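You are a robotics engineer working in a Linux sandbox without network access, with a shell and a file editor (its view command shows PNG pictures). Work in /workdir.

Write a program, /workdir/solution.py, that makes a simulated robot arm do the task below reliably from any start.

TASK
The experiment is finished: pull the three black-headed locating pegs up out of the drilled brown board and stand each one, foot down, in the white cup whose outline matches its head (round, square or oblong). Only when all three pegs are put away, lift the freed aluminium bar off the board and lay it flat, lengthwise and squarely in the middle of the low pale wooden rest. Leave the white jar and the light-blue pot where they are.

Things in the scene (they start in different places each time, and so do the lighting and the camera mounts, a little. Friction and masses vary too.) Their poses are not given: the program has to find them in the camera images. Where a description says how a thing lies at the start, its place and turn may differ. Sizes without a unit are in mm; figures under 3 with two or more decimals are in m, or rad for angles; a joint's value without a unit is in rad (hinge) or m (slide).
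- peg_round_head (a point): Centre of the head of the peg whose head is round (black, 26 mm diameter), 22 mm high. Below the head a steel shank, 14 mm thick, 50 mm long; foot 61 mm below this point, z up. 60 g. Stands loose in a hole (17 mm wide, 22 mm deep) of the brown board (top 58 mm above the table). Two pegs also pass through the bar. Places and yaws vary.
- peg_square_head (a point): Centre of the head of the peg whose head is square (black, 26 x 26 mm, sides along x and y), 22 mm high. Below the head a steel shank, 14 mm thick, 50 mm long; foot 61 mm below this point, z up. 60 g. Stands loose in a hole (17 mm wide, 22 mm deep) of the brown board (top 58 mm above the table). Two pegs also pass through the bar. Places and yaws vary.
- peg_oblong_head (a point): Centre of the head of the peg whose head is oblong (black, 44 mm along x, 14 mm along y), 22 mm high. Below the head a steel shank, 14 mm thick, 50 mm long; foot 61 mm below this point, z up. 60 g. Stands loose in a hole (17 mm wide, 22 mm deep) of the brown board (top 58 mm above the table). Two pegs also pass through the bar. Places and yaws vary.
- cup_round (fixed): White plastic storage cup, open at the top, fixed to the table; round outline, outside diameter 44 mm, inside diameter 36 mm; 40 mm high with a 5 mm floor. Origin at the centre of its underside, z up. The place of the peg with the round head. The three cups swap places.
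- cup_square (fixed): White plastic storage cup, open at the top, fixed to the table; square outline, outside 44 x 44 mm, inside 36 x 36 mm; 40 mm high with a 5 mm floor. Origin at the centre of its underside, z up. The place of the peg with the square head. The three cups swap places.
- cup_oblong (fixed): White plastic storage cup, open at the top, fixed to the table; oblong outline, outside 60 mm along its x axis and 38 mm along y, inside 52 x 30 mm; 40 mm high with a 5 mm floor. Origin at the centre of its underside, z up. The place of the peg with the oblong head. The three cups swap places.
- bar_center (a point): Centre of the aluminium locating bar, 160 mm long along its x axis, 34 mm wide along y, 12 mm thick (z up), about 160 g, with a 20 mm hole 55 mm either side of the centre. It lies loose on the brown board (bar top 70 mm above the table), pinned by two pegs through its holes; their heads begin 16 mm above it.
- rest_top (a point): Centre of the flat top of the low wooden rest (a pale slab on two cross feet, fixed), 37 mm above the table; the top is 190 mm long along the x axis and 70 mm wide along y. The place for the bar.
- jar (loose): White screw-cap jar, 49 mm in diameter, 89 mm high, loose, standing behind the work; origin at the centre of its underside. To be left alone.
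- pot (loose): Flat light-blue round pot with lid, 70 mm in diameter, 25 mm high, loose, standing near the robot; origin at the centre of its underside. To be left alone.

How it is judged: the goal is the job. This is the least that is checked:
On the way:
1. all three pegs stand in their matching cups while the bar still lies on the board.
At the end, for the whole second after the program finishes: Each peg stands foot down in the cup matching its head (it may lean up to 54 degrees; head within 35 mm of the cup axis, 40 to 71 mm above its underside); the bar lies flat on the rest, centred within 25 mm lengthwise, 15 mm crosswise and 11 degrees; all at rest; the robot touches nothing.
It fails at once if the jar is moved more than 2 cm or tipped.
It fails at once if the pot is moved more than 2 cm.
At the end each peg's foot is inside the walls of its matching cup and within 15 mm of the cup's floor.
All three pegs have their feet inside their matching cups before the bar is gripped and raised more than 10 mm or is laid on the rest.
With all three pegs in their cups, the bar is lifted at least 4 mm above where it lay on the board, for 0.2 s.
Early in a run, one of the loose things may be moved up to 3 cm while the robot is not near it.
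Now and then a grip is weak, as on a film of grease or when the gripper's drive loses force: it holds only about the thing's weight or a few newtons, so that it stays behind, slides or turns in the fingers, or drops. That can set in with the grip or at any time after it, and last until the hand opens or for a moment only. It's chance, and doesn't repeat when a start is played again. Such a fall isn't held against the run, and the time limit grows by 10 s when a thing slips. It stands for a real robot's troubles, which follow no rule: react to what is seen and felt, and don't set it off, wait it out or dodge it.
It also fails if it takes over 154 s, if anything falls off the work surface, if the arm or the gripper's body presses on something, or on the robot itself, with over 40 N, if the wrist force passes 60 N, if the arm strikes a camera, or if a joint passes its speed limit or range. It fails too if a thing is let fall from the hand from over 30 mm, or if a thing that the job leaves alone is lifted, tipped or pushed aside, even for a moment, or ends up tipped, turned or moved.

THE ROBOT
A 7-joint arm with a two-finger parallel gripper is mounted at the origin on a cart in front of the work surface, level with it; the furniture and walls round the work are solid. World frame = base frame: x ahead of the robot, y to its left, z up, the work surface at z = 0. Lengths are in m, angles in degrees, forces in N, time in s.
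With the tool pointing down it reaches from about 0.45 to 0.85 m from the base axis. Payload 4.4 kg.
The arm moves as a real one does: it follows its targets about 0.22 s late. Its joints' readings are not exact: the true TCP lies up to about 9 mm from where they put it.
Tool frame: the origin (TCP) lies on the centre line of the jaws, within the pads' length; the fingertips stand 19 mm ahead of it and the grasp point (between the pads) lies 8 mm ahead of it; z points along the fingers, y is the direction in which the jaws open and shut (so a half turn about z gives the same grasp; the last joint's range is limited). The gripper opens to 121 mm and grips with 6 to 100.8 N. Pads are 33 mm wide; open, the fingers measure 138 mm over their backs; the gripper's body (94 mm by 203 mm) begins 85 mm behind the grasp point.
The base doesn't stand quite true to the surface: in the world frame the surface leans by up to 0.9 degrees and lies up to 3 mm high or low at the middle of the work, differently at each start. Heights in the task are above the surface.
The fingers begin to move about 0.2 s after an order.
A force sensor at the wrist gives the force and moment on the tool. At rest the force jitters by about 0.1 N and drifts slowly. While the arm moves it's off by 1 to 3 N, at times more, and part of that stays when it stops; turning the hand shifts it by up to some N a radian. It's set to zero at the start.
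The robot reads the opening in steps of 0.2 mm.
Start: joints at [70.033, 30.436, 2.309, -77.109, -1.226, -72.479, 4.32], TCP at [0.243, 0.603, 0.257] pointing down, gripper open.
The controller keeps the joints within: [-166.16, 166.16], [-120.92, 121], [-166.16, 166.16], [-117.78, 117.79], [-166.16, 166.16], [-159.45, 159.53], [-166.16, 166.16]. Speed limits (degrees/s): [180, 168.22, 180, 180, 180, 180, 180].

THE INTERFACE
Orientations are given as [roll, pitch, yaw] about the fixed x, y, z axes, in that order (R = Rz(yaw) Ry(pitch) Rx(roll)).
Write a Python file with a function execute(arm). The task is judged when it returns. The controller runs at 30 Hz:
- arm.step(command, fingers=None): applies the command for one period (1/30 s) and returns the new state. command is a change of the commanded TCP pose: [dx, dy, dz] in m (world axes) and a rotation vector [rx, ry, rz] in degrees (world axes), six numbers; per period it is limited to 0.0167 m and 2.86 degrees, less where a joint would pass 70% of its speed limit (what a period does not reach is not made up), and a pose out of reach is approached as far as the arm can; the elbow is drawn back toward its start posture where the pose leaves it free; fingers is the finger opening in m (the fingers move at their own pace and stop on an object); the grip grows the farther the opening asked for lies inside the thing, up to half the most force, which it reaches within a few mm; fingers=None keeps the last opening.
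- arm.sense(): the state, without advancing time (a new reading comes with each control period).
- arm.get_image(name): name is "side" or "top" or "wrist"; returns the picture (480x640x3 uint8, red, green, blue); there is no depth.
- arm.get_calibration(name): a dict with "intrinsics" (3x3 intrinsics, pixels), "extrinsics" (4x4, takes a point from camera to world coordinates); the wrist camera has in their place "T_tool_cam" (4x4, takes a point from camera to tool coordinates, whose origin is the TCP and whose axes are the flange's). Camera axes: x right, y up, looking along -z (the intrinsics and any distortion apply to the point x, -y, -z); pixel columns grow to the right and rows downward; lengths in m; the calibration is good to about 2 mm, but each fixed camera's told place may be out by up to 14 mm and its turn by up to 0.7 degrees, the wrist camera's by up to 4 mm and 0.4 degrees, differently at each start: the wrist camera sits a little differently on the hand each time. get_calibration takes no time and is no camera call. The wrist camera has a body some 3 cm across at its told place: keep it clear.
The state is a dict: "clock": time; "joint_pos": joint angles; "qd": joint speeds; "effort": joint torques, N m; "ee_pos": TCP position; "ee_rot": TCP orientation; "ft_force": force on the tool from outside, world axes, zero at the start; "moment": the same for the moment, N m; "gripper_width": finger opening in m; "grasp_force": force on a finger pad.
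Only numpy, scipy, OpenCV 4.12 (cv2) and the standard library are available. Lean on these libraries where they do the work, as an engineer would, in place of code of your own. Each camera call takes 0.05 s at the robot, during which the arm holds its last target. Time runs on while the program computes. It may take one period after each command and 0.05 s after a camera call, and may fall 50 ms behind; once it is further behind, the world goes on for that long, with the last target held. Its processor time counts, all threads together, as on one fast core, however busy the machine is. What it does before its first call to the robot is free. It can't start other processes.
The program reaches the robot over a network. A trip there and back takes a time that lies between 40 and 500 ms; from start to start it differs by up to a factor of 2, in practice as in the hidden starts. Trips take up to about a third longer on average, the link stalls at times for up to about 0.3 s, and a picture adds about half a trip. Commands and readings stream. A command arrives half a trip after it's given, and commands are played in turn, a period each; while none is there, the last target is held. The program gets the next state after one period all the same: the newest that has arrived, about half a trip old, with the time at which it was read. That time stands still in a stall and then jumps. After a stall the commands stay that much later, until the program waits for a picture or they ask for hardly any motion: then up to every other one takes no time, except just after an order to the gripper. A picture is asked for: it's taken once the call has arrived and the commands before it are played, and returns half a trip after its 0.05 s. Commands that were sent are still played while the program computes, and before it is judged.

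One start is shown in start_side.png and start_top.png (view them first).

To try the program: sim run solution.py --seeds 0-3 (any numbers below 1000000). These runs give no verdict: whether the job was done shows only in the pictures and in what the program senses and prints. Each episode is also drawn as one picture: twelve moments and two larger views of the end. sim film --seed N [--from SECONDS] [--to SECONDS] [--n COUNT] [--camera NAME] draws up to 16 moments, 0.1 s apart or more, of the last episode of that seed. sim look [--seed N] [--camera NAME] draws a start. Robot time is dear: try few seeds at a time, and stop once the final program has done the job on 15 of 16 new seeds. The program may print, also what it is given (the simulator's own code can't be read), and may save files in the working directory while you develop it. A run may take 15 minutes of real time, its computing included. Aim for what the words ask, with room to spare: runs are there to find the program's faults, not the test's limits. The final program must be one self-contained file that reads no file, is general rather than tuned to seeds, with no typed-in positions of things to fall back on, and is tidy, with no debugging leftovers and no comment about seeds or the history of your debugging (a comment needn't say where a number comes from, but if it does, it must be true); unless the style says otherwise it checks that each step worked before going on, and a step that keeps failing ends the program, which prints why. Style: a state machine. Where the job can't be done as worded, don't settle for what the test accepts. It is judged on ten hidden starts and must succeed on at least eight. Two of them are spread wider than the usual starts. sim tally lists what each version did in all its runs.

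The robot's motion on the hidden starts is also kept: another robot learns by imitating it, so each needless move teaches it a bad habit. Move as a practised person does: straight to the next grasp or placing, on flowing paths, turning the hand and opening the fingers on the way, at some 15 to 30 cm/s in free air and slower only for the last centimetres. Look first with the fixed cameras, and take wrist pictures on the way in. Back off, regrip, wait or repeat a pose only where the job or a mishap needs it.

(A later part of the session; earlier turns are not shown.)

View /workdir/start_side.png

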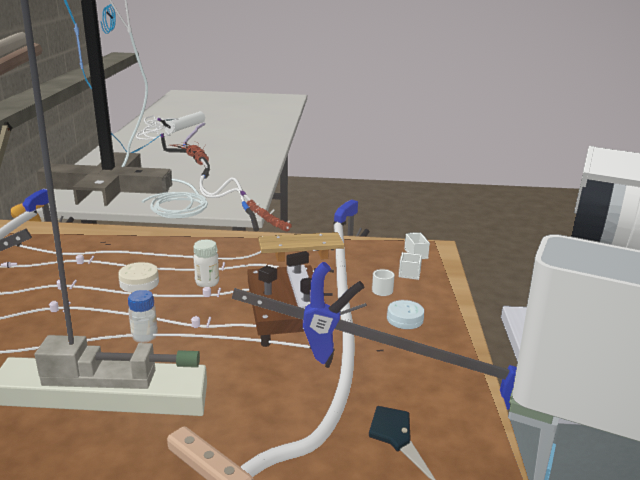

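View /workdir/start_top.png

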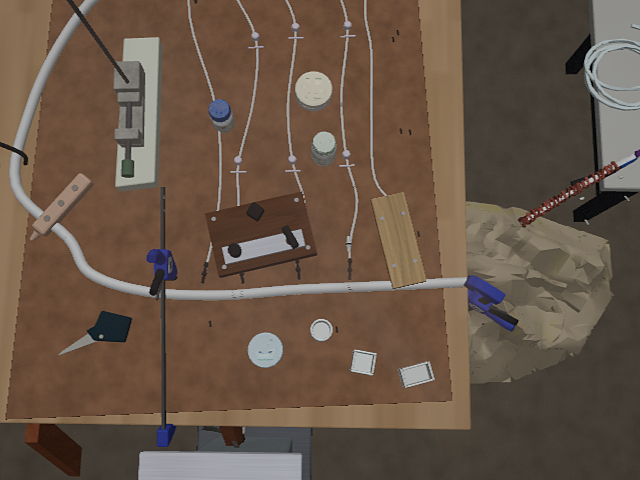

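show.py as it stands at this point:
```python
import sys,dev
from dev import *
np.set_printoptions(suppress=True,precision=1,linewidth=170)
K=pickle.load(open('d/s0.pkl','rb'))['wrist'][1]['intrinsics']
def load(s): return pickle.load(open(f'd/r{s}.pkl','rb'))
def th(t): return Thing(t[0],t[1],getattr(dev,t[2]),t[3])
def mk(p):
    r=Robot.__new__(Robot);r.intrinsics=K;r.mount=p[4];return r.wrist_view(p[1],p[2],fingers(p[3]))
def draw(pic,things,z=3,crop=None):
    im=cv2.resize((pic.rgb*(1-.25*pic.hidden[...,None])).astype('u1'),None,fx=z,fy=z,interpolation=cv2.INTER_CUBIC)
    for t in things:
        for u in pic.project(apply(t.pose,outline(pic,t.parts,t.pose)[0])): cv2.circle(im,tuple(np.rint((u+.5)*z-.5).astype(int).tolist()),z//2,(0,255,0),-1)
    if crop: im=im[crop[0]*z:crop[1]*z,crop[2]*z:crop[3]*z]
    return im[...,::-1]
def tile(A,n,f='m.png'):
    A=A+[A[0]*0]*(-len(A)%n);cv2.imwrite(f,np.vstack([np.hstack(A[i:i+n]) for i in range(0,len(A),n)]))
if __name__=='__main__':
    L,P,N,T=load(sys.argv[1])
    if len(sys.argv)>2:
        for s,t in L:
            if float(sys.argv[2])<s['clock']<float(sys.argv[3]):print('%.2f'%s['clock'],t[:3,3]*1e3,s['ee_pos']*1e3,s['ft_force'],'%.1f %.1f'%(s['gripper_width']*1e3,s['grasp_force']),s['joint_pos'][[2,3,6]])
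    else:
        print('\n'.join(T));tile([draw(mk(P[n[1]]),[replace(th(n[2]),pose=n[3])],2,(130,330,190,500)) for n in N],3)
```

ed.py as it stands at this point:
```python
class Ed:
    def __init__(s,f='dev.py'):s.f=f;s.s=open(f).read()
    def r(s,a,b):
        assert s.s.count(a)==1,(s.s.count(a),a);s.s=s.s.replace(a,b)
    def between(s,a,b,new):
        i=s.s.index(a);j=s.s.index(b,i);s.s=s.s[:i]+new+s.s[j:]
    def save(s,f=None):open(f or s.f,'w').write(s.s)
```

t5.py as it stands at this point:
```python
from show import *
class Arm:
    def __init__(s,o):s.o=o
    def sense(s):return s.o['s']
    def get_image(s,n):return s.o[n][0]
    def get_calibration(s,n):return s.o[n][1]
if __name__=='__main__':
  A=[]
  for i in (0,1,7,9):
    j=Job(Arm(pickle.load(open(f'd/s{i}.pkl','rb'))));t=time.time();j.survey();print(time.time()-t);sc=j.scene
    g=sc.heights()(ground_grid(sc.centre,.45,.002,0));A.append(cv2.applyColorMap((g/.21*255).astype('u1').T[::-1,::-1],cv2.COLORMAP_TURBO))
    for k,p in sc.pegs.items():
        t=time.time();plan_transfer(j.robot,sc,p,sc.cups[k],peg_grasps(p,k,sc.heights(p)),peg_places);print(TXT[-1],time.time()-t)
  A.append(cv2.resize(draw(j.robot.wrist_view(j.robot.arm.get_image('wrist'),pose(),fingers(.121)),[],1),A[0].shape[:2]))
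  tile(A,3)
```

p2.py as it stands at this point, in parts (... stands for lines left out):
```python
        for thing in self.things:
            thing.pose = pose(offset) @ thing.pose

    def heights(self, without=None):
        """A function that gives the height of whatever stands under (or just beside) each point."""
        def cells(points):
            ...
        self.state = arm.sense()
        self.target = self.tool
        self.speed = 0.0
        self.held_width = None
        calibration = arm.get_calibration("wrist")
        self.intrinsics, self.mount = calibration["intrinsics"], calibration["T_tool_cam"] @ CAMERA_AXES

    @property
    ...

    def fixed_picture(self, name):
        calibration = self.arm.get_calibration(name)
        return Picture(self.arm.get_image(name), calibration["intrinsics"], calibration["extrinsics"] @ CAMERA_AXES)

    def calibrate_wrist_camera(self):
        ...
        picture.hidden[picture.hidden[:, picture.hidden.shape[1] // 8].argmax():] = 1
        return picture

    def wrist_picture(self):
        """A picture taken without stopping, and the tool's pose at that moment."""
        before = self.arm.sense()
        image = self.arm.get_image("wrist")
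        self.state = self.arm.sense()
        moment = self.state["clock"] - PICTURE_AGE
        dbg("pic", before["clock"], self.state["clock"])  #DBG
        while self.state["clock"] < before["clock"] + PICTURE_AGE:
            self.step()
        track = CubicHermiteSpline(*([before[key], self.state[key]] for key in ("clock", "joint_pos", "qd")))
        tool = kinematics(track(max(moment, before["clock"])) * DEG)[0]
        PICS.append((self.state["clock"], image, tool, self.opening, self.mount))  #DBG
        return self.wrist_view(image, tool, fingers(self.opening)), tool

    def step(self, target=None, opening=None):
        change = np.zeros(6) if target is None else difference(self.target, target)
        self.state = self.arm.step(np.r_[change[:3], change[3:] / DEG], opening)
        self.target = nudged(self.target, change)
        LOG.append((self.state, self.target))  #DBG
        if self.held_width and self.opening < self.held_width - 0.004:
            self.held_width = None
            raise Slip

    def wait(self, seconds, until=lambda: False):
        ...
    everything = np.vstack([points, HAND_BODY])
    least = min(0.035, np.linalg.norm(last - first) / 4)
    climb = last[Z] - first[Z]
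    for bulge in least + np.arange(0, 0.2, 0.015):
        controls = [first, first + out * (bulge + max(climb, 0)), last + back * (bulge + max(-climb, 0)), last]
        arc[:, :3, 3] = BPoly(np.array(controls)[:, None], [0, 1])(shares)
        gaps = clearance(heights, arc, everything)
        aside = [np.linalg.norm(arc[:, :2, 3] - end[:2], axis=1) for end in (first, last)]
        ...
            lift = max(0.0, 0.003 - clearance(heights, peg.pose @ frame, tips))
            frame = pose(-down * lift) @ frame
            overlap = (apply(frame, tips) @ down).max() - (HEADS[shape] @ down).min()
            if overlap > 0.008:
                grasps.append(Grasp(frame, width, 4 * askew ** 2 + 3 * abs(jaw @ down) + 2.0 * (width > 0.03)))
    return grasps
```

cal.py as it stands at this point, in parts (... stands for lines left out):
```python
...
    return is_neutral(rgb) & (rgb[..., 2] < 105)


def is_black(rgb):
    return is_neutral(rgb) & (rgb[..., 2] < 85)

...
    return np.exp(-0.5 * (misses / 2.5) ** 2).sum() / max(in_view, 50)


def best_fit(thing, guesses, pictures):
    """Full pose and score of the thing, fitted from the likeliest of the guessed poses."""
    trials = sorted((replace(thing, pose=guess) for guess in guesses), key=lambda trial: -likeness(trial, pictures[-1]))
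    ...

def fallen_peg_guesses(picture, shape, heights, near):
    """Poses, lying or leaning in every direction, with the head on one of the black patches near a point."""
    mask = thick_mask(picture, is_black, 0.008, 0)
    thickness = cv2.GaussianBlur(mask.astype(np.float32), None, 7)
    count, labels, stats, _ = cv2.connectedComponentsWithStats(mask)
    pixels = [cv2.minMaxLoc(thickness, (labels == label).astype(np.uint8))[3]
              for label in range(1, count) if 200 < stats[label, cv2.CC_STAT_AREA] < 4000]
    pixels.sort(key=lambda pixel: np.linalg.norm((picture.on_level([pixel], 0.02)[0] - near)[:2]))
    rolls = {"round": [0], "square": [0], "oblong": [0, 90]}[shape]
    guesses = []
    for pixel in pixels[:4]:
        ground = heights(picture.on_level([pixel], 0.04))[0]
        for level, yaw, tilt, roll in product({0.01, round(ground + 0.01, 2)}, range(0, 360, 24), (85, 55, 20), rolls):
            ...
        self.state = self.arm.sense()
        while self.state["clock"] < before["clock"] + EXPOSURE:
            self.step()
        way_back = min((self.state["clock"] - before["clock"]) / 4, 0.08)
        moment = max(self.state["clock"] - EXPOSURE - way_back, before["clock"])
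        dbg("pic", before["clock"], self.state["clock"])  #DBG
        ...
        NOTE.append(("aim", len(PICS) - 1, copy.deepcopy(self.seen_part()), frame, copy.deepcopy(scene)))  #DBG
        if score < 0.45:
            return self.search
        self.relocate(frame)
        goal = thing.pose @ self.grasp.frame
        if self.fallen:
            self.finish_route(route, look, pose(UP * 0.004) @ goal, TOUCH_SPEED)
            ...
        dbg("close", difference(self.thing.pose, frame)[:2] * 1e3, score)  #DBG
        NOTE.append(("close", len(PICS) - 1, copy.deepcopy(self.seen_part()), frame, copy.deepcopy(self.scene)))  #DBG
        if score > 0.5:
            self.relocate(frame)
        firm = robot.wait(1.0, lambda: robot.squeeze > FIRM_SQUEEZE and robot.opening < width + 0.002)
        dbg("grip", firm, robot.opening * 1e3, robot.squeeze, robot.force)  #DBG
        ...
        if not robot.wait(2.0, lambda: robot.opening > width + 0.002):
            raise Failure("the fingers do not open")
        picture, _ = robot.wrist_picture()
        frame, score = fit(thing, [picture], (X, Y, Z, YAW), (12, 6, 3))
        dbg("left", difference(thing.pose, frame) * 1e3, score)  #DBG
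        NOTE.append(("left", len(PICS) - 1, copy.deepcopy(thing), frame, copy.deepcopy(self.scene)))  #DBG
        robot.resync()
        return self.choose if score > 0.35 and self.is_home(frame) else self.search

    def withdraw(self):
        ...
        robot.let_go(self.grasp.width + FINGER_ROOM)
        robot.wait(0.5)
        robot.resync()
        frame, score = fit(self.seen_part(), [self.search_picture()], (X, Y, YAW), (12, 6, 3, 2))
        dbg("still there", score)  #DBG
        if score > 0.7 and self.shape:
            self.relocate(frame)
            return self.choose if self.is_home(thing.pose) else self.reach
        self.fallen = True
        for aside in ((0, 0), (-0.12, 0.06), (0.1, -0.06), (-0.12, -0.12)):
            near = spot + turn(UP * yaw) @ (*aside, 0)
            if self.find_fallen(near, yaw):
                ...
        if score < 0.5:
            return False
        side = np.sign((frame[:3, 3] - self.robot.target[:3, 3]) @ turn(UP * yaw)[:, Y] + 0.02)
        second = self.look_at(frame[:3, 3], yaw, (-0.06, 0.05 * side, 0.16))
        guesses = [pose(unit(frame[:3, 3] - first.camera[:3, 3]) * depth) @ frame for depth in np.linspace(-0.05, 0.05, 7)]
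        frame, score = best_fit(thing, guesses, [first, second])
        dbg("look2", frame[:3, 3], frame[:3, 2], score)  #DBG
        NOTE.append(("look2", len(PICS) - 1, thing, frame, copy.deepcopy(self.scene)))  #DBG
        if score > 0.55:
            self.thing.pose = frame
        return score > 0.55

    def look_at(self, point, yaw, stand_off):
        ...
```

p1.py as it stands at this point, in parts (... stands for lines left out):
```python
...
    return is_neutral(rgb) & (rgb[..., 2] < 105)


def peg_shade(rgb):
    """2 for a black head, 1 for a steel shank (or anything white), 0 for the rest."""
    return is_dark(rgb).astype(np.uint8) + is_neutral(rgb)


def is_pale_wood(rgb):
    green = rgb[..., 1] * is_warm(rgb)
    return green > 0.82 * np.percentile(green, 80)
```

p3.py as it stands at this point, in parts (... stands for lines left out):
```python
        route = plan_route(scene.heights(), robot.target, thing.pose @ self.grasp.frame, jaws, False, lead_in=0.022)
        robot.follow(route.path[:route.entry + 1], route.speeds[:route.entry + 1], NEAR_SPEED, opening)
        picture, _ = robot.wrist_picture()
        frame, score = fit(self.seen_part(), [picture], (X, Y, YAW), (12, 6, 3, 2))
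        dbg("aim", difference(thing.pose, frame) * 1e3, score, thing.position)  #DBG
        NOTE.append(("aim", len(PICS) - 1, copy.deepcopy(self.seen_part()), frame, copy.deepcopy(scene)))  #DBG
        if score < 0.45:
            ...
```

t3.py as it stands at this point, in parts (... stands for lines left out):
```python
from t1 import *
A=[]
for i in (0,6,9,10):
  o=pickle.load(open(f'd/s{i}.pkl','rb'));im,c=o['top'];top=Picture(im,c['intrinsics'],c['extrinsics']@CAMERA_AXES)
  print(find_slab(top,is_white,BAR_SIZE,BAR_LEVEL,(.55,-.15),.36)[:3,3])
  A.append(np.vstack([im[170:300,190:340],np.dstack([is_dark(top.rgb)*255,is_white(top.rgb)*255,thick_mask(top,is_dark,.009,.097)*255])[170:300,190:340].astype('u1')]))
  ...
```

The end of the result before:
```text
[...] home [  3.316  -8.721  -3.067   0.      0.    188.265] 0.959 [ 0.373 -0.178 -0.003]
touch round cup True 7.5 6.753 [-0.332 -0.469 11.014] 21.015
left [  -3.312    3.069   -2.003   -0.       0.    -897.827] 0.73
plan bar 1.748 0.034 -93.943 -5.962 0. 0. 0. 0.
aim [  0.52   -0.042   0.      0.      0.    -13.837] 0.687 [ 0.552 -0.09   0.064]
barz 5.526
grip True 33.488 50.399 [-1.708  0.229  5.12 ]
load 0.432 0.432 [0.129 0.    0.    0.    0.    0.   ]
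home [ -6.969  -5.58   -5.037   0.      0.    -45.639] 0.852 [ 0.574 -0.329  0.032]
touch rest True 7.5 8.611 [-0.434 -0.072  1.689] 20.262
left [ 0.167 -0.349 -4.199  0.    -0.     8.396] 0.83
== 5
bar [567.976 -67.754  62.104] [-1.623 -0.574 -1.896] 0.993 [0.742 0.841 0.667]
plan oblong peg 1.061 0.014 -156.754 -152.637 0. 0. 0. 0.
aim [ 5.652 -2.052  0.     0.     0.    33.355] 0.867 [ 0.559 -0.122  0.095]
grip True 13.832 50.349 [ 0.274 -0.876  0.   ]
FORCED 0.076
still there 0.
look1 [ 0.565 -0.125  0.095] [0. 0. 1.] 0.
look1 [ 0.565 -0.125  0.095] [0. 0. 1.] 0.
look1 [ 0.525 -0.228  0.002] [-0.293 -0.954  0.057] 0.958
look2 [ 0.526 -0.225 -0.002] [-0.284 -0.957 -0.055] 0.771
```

```bash
cd /workdir; python3 show.py 6 | head -12; python3 show.py 6 3.4 4.3; python3 show.py 2 5.9 8.2 | awk 'NR%2'; python3 -c "
from show import *
A=[]
for s in (5,6,2):
  L,P,N,T=load(s);A+=[draw(mk(P[n[1]]),[replace(th(n[2]),pose=n[3])],1,(0,330,0,640)) for i,n in enumerate(N) if (s==5 and 'look' in n[0]) or (s==6 and (i in(2,3,4,7,8) or n[2][0]=='bar' and n[0] in('aim','left'))) or (s==2 and i==6)]
tile(A,3)"
```

View /workdir/m.png

```text
== survey 0.
pads [-0.941  1.677 -2.578] 0.94
== fly_in 0.
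pic 3.3 3.658
bar [551.71  -90.084  63.652] [-1.491 -0.364 -0.348] 0.993 [0.818 0.859 0.681]
== choose 3.658
== reach 3.658
plan oblong peg 0.872 0.014 -121.486 -125.809 0. 2.429 0. 0.
pic 5.292 5.45
aim [  4.826 -12.147   0.      0.      0.      9.261] 0.893 [ 0.547 -0.145  0.097]
== grip 5.983
pic 6.217 6.35
3.69 [533.3 -42.7 262.9] [525.  -25.2 260.5] [-0.2 -2.1  0.1] 60.1 0.0 [-25.1 -91.7  34.4]
3.73 [533.4 -43.2 266.3] [526.9 -30.3 260.5] [ 1.2 -2.8  0.1] 60.1 0.0 [-25.1 -91.4  34.6]
3.73 [533.6 -44.6 269.9] [527.3 -31.4 260.5] [ 0.8 -3.  -0.2] 60.1 0.0 [-25.1 -91.3  34.7]
3.79 [533.8 -46.3 272.4] [529.2 -37.1 260.6] [ 0.3 -1.9 -0.2] 60.1 0.0 [-25.  -90.9  35. ]
3.83 [534.  -48.  274.2] [529.9 -38.9 261. ] [ 0.  -2.2 -0.7] 60.1 0.0 [-25.  -90.8  35.2]
3.86 [534.3 -49.8 275.7] [530.6 -39.9 261.8] [-0.1 -1.3 -0.9] 60.1 0.0 [-24.9 -90.6  35.4]
3.89 [534.5 -51.7 277. ] [531.2 -40.5 262.9] [ 0.3 -0.6 -0.5] 60.1 0.0 [-24.8 -90.4  35.6]
3.92 [534.8 -53.7 278.1] [531.8 -40.8 264.2] [ 0.4 -0.3 -1.2] 60.1 0.0 [-24.7 -90.2  36. ]
3.96 [535.1 -55.8 279. ] [532.3 -41.4 265.8] [ 0.7 -0.2 -0.8] 60.1 0.0 [-24.6 -89.9  36.5]
3.99 [535.4 -57.9 279.7] [532.8 -42.2 267.6] [-0.4 -0.2  0.2] 60.1 0.0 [-24.6 -89.7  37.1]
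4.03 [535.7 -60.2 280.3] [533.3 -43.3 269.5] [-0.1 -0.7  0. ] 60.1 0.0 [-24.6 -89.5  37.8]
4.06 [536.  -62.6 280.7] [533.7 -44.5 271.3] [-0.5 -0.9  0.6] 60.1 0.0 [-24.6 -89.3  38.6]
4.09 [536.4 -65.  281. ] [534.1 -45.8 273. ] [-0.2 -1.5 -0.2] 60.1 0.0 [-24.6 -89.   39.5]
4.12 [536.7 -67.5 281.1] [534.5 -47.1 274.4] [-0.4 -0.8 -0.7] 60.1 0.0 [-24.6 -88.8  40.5]
4.16 [537.1 -70.1 281.1] [534.9 -48.6 275.8] [ 0.3 -0.1 -0.3] 60.1 0.0 [-24.6 -88.6  41.6]
4.19 [537.4 -72.8 280.9] [535.2 -50.4 277.1] [0.9 0.5 0.4] 60.1 0.0 [-24.7 -88.5  42.7]
4.22 [537.8 -75.6 280.5] [535.5 -52.5 278.3] [ 0.5 -0.9  0.9] 59.3 0.0 [-24.7 -88.3  43.9]
4.26 [538.2 -78.4 280. ] [535.8 -54.7 279.4] [-0.6 -0.6  0.7] 56.4 0.0 [-24.8 -88.1  45.2]
4.29 [538.6 -81.3 279.2] [536.1 -56.9 280.2] [-0.  -0.2  0.9] 52.6 0.0 [-24.9 -87.9  46.5]
5.92 [ 524.8 -155.5  100.9] [ 524.9 -155.3  101.3] [-0.5  0.1  0.4] 14.4 0.2 [ -12.1 -101.5   11.9]
5.98 [ 524.8 -155.5  102.1] [ 524.9 -155.4  101.2] [-0.9  0.2  3.2] 13.8 50.4 [ -12.  -101.5   11.9]
6.06 [ 524.8 -155.5  104.5] [ 524.9 -155.3  101.2] [-1.  -0.2  2.9] 13.8 50.4 [ -11.9 -101.5   12. ]
6.12 [ 524.8 -155.5  109.8] [ 524.9 -155.3  101.3] [-0.2 -0.2 -0.3] 13.8 28.3 [ -11.8 -101.6   12.1]
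6.19 [ 524.8 -155.5  100.9] [ 525.1 -155.3  101.7] [-0.6 -0.1 -0.7] 14.0 9.7 [ -11.7 -101.6   12.2]
6.26 [ 524.8 -155.5  100.9] [ 524.8 -155.2  103. ] [ 0.2 -1.1 -0.9] 14.0 9.0 [ -11.5 -101.6   12.3]
6.32 [ 524.8 -155.5  100.9] [ 524.4 -155.1  104.6] [-0.6 -0.5  0.1] 14.0 9.0 [ -11.4 -101.6   12.4]
6.39 [ 524.8 -155.5  100.9] [ 524.9 -155.2  104.9] [-0.3 -0.3 -0.9] 14.0 9.0 [ -11.3 -101.6   12.5]
6.45 [ 524.8 -155.5  100.9] [ 525.4 -155.3  104.3] [-0.2 -0.4  0.4] 17.5 0.0 [ -11.1 -101.6   12.6]
6.53 [ 524.8 -155.5  100.9] [ 525.4 -155.3  103.3] [-0.4 -0.7 -0.4] 27.8 0.0 [ -10.9 -101.7   12.7]
6.58 [ 524.8 -155.5  100.9] [ 525.3 -155.2  102.5] [-0.2 -0.5 -0.4] 32.2 0.0 [ -10.8 -101.8   12.8]
6.83 [ 524.8 -155.5  100.9] [ 524.9 -155.2  101.1] [-0.1 -0.2  0.2] 34.0 0.0 [ -10.3 -101.9   13.1]
6.91 [ 524.8 -155.5  100.9] [ 524.9 -155.2  100.9] [-0.2 -0.1  0.1] 34.0 0.0 [ -10.3 -101.9   13.1]
6.97 [ 524.8 -155.5  100.9] [ 524.8 -155.3  100.8] [-0.1 -0.3 -0. ] 34.0 0.0 [ -10.2 -102.    13.2]
7.21 [ 524.8 -155.5  100.9] [ 524.9 -155.2  101.1] [-0.4 -0.2  0.3] 14.9 0.0 [  -9.9 -102.    13.4]
7.27 [ 524.8 -155.5  102.1] [ 524.9 -155.2  101.1] [-0.5 -0.1 -0.3] 13.8 50.4 [  -9.8 -102.1   13.4]
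7.34 [ 524.8 -155.5  104.6] [ 524.9 -155.2  101.1] [-0.9 -0.1 -0.6] 13.8 50.4 [  -9.8 -102.1   13.4]
7.40 [ 524.8 -155.5  109.9] [ 524.9 -155.2  101.2] [-0.7 -0.1 -0.5] 13.8 50.4 [  -9.8 -102.1   13.5]
7.47 [ 524.8 -155.5  115.6] [ 525.1 -155.3  101.6] [-0.4 -0.4 -0.8] 13.8 50.4 [  -9.7 -102.1   13.5]
7.54 [ 524.8 -155.5  121.3] [ 524.6 -155.2  102.8] [-0.5 -0.3 -1.4] 13.8 50.4 [  -9.6 -102.1   13.6]
7.61 [ 524.8 -155.5  127. ] [ 524.  -155.   105.6] [-0.1 -0.4 -0.5] 13.8 50.4 [  -9.6 -102.    13.8]
7.67 [ 524.8 -155.5  132.6] [ 524.2 -155.1  109.8] [ 0.2 -0.7 -0.9] 13.8 50.4 [  -9.5 -101.8   13.9]
7.74 [ 524.8 -155.5  138.4] [ 524.7 -155.2  115. ] [-0.2 -0.4 -1. ] 13.8 50.4 [  -9.4 -101.5   14. ]
7.81 [ 524.  -155.5  145.6] [ 525.  -155.2  120.4] [-1.  -0.7 -0.5] 13.8 50.4 [  -9.4 -101.3   14.2]
7.88 [ 520.3 -155.5  151.2] [ 525.1 -155.3  126. ] [-0.7 -0.8 -0.6] 13.8 50.4 [  -9.3 -101.    14.4]
7.93 [ 515.5 -155.5  154.9] [ 525.1 -155.2  130.9] [-0.7 -0.7 -0.7] 13.8 50.4 [  -9.3 -100.7   14.5]
7.99 [ 509.5 -155.5  158. ] [ 524.8 -155.2  136.1] [-0.7  0.1 -0.3] 13.8 50.4 [  -9.2 -100.5   15. ]
8.07 [ 502.2 -155.5  160.6] [ 523.1 -154.9  143.3] [-0.4  0.3  0.6] 13.8 50.4 [  -9.4 -100.3   16.3]
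8.13 [ 494.3 -155.5  162.5] [ 520.6 -155.3  147.9] [-0.5 -0.1 -0.5] 13.8 50.4 [  -9.8 -100.3   17.8]
```

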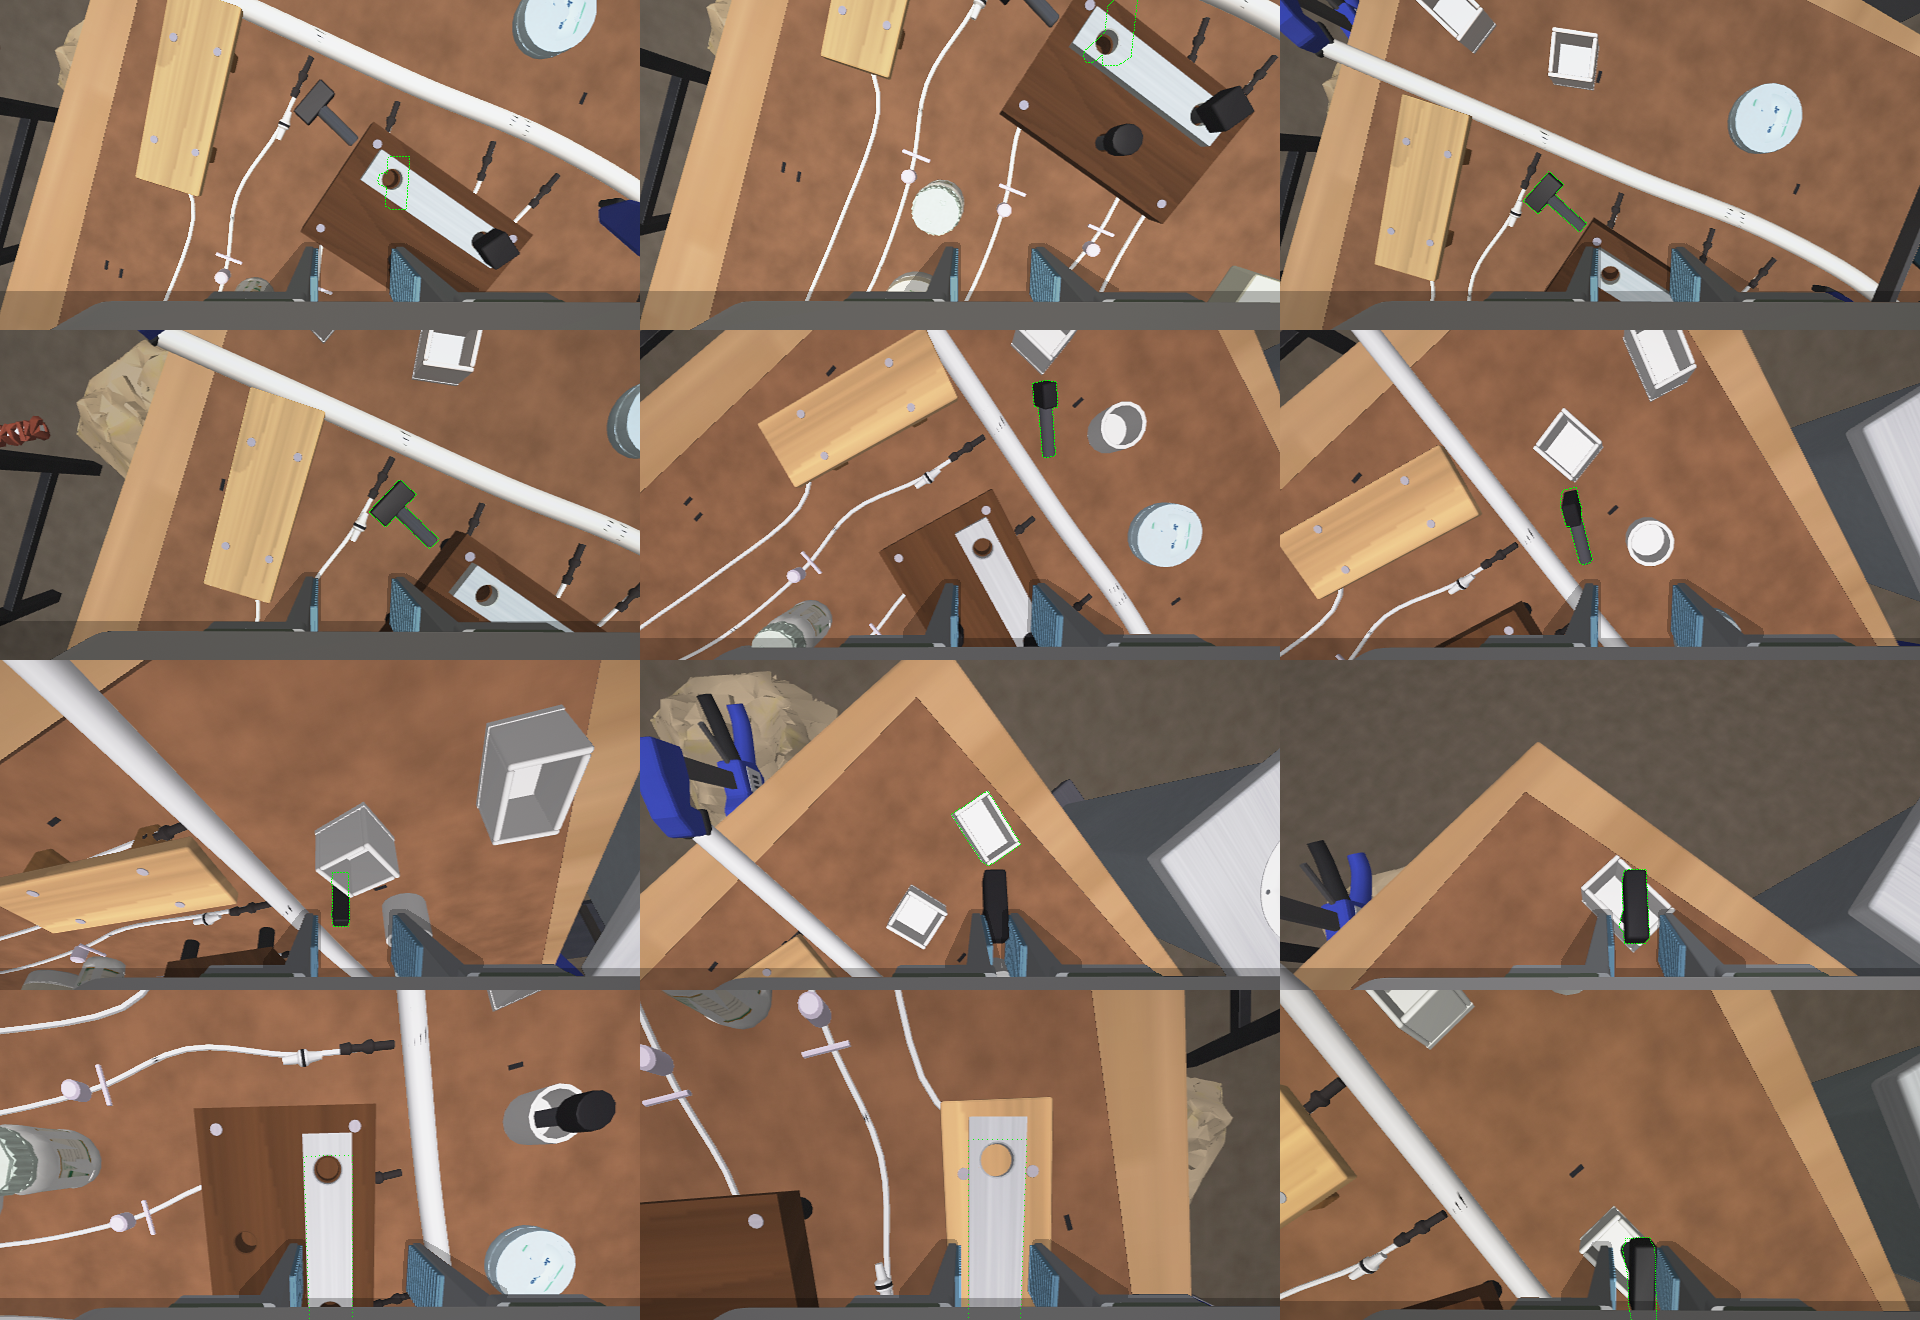

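```bash
cd /workdir; python3 - <<'E'
from ed import *
e=Ed()
e.between("    def wrist_picture","        way_back",'''    def wrist_picture(self):
        """A picture taken without stopping, and the tool's pose at that moment.

        If the link stalled while the arm moved, that moment is in doubt and the picture is taken again.
        """
        for _ in range(3):
            before = self.arm.sense()
            image = self.arm.get_image("wrist")
            self.state = self.arm.sense()
            while self.state["clock"] < before["clock"] + EXPOSURE:
                self.step()
            self.picture_times.append(self.state["clock"] - before["clock"])
            on_time = abs(self.picture_times[-1] - np.median(self.picture_times)) < 0.075
            if on_time or np.linalg.norm(self.state["ee_pos"] - before["ee_pos"]) < 0.006:
                break
            dbg("RETAKE", self.picture_times[-1])  #DBG
''')
e.r("min((self.state[\"clock\"] - before[\"clock\"]) / 4, 0.08)","self.picture_times[-1] / 4")
e.r("        self.held_width = None\n        calibration","        self.held_width = None\n        self.picture_times = []\n        calibration")
e.r('''        return Picture(self.arm.get_image(name), calibration''','''        asked = self.arm.sense()["clock"]
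        image = self.arm.get_image(name)
        self.picture_times.append(self.arm.sense()["clock"] - asked)
        return Picture(image, calibration''')
e.between("def is_black","def is_pale_wood",'''def peg_shade(rgb):
    """Darkness in steps, from 0 for brown over 1 for white and 2 for grey to 3 for black."""
    return is_neutral(rgb) * (1 + (rgb[..., 2] < 125) + (rgb[..., 2] < 75))


''')
e.between("    mask = thick_mask(picture, is_black","    pixels.sort",'''    pixels = []
    for shade in (3, 2):
        mask = thick_mask(picture, lambda rgb: peg_shade(rgb) >= shade, 0.011, 0)
        bulk = cv2.GaussianBlur(mask.astype(np.float32), None, 7)
        count, labels, stats, _ = cv2.connectedComponentsWithStats(mask)
        peaks = [cv2.minMaxLoc(bulk, (labels == label).astype(np.uint8))[3]
                 for label in range(1, count) if 200 < stats[label, cv2.CC_STAT_AREA] < 4000]
        pixels += [peak for peak in peaks if all(np.hypot(*np.subtract(peak, known)) > 6 for known in pixels)]
''')
e.r("pixels[:4]","pixels[:6]")
# free-air start: set off level instead of climbing
e.r('''    for bulge in least + np.arange(0, 0.2, 0.015):
        controls = [first, first + out * (bulge + max(climb, 0)), last + back * (bulge + max(-climb, 0)), last]
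''','''    in_the_open = clearance(heights, start, everything) > 0.025
    onset = (last - first) * (0.4, 0.4, 0) if in_the_open else out * least
    for bulge in np.arange(0, 0.2, 0.015):
        controls = [first, first + onset + out * (bulge + max(climb, 0)),
                    last + back * (least * (not in_the_open) + bulge + max(-climb, 0) * 0.9), last]
''')
e.r('''        frame, score = fit(self.seen_part(), [picture], (X, Y, YAW), (12, 6, 3, 2))
        dbg("aim"''','''        frame, score = fit_nearby(self.seen_part(), picture)
        dbg("aim"''')
e.r('''        frame, score = fit(self.seen_part(), [self.search_picture()], (X, Y, YAW), (12, 6, 3, 2))''','''        frame, score = fit_nearby(self.seen_part(), self.search_picture())''')
e.r('''def best_fit(''','''def fit_nearby(thing, picture):
    """Place and turn of a thing that is within a couple of centimetres of where it is thought to be."""
    fits = [fit(thing, [picture], (X, Y, YAW), (12, 6, 3, 2))]
    if fits[0][1] < 0.75:
        trials = [replace(thing, pose=pose(offset) @ thing.pose)
                  for offset in lattice((-0.012, 0.012), (-0.012, 0.012), (0, 0), pitch=0.012)]
        fits.append(fit(max(trials, key=lambda trial: likeness(trial, picture)), [picture], (X, Y, YAW), (12, 6, 3, 2)))
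    return max(fits, key=lambda result: result[1])


def best_fit(''')
e.r('''        self.relocate(frame)
        if not self.shape and not self.fallen:''','''        if self.shape and not self.fallen and self.tries == 1:
            scene.shift(frame[:3, 3] - thing.position)
        self.relocate(frame)
        if not self.shape and not self.fallen:''')
e.r("fit(thing, [picture], (X, Y, Z, YAW), (12, 6, 3))","fit(thing, [picture], (X, Y, YAW), (10, 5, 3))")
e.r("score > 0.35 and self.is_home","score > 0.3 and self.is_home")
e.r('''            self.thing.pose = frame
        return score > 0.55''','''            self.thing.pose = self.scene.settled(thing, frame, second)
        return score > 0.55''')
e.r('''    def heights(self, without''','''    def settled(self, thing, frame, picture):
        """A fitted pose, levelled if it is nearly level and moved along the line of sight onto a surface close by."""
        axis = frame[:3, Z] * np.sign(frame[Z, Z])
        if axis[Z] > np.cos(6 * DEG):
            frame = nudged(frame, np.r_[0, 0, 0, np.cross(axis, UP)])
        lowest = apply(frame, np.vstack(thing.parts))[:, Z].min() - self.centre[Z]
        rise = min((level - lowest for level in (0, REST_TOP, BOARD_TOP, BAR_LEVEL + BAR_HALF_THICK)), key=abs)
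        sight = picture.camera[:3, 3] - frame[:3, 3]
        return pose(sight * rise / sight[Z]) @ frame if lowest < 0 or -0.004 < rise < 0.009 else frame

    def heights(self, without''')
e.r("overlap > 0.008","overlap > 0.007")
e.r("(-0.06, 0.05 * side, 0.16)","(-0.06, 0.07 * side, 0.16)")
e.r("((0, 0), (-0.12, 0.06), (0.1, -0.06), (-0.12, -0.12))","((0, 0), (0.12, -0.04), (-0.14, 0.08), (-0.14, -0.12), (0.25, 0.05))")
e.save()
E
cat > t10.py <<'E'
from t5 import *
rng=np.random.default_rng(0);res=[]
for i in (0,1,5,7,8):
    j=Job(Arm(pickle.load(open(f'd/s{i}.pkl','rb'))));j.survey();sc=j.scene;r=j.robot;q0=r.joints;T0=r.tool
    for n in range(25):
        k=rng.choice(list(sc.pegs));p=sc.pegs[k];old=p.pose;H=sc.heights(p)
        while 1:
            xy=(old[:2,3]+(sc.cups[k].position-p.position)[:2]*rng.uniform(0,1)+rng.normal(0,.05,2));yaw=rng.uniform(0,360)
            f=pose((*xy,0),Rotation.from_euler('ZYZ',(yaw,90 if k=='oblong' else 83,90),degrees=True).as_matrix());c=apply(f,np.vstack(p.parts));h=H(c)
            if np.ptp(h)<.002 and h[0]<.08:break
        f[2,3]=h[0]-c[:,2].min();p.pose=f
        T=pointing_down((*(unit(xy)*max(np.hypot(*xy),.45)),.17),-115*DEG);ch=difference(T0,T);q=joints_after(q0,[nudged(T0,ch*s)+pose((.2*np.sin(np.pi*s),0,0))-np.eye(4) for s in np.linspace(0,1,100)])
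        r.state=dict(r.state,joint_pos=q/DEG,ee_pos=T[:3,3],ee_rot=Rotation.from_matrix(T[:3,:3]).as_euler('xyz',degrees=True));r.target=T
        g=peg_grasps(p,k,H);t=time.time()
        try: plan_transfer(r,sc,p,sc.cups[k],g,peg_places);o=TXT[-1]
        except Failure:o='FAIL'
        print(i,k,'%.2f %.2f z%.3f rel %4d'%(*xy,f[2,3],wrap(yaw*DEG-heading(xy))/DEG),len(g),o[-62:],'%.1fs'%(time.time()-t));p.pose=old
E
python3 t10.py
cat > t11.py <<'E'
from show import *
for sd in (1,2,3,4,6):
    L,P,N,T=load(sd)
    for n in N:
        if n[0]!='load':continue
        p=P[n[1]];j=Job.__new__(Job);r=j.robot=Robot.__new__(Robot);r.intrinsics=K;r.mount=p[4];r.state={'gripper_width':p[3]};j.thing=th(n[2]);j.scene=None;j.shape='peg' in n[2][0];o=[]
        for dz,pt in((0,0),(4,0),(8,0),(15,0),(0,15),(5,-25)):
            j.in_hand=nudged(n[2][3],np.r_[0,0,-dz/1e3,0,pt*DEG,0]);dev.print=lambda *a:0;ch=j.measure_load(mk(p),p[2]);d=(j.in_hand-n[2][3])@(0,0,-.061,1)*1e3
            o.append('%s(%3.0f,%3.0f)'%('*' if ch else ' ',d[0],d[2]))
        print(sd,'%-11s'%n[2][0],*o)
E
python3 t11.py
```

```text
1 oblong peg   (  0,  0)  (  0, -4) *(-45,-20) *(-40,-17) *(-44,-19)  (-26,-11)
1 round peg    (  0,  0)  (  0, -4)  (  0, -8)  (  0,-15) *(  1, -5) *(  1, -5)
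1 square peg   (  0,  0)  (  0, -4)  (  0, -8) *(  1, -0) *(  1, -0) *(  1, -0)
1 bar          (  0,  0)  (  0, -4)  (  0, -8)  (  0,-15)  ( 16, -2) *(  1, -3)
2 oblong peg   (  0,  0)  (  0, -4) *(-40,-18) *(-18,  3) *(-44,-20)  (-26,-11)
2 round peg    (  0,  0)  (  0, -4)  (  0, -8)  (  0,-15) *( -2, -1)  (-26,-11)
2 square peg   (  0,  0)  (  0, -4)  (  0, -8)  (  0,-15) *( -2, -1)  (-26,-11)
2 bar          (  0,  0)  (  0, -4)  (  0, -8)  (  0,-15)  ( 16, -2) *( -1, -1)
3 round peg    (  0,  0)  (  0, -4)  (  0, -8)  (  0,-15) *( -0, -5) *( -0, -5)
3 oblong peg   (  0,  0)  (  0, -4) *(-25, -3) *(-24, -2)  ( 16, -2)  (-26,-11)
3 square peg   (  0,  0)  (  0, -4)  (  0, -8) *( -1,  1) *( -1,  1) *( -1,  1)
3 bar          (  0,  0)  (  0, -4)  (  0, -8)  (  0,-15)  ( 16, -2) *(  2, -1)
4 square peg   (  0,  0)  (  0, -4)  (  0, -8) *(  0,  0) *(  0,  0) *(  0,  0)
4 round peg    (  0,  0)  (  0, -4)  (  0, -8)  (  0,-15) *(  1, -2) *(  1, -2)
4 oblong peg   (  0,  0)  (  0, -4)  (  0, -8) *(-31,-10) *(  4, -1)  (-26,-11)
4 bar          (  0,  0)  (  0, -4)  (  0, -8)  (  0,-15)  ( 16, -2) *(  2,  0)
6 oblong peg   (  0,  0)  (  0, -4)  (  0, -8) *(  4, -0)  ( 15,  6)  (-20,-22)
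6 square peg   (  0,  0)  (  0, -4)  (  0, -8) *(  0, -1) *( -0, -1) *( -1, -0)
6 round peg    (  0,  0)  (  0, -4)  (  0, -8)  (  0,-15) *(  1, -8) *( -1, -0)
6 bar          (  0,  0) *( -3,  2) *( -3,  2) *( -3,  2) *( -3,  2)  (-26,-11)
Traceback (most recent call last):
  File "/workdir/t10.py", line 13, in <module>
    r.state=dict(r.state,joint_pos=q/DEG,ee_pos=T[:3,3],ee_rot=Rotation.from_matrix(T[:3,:3]).as_euler('xyz',degrees=True));r.target=T
                                   ~^~~~
TypeError: unsupported operand type(s) for /: 'NoneType' and 'float'
```

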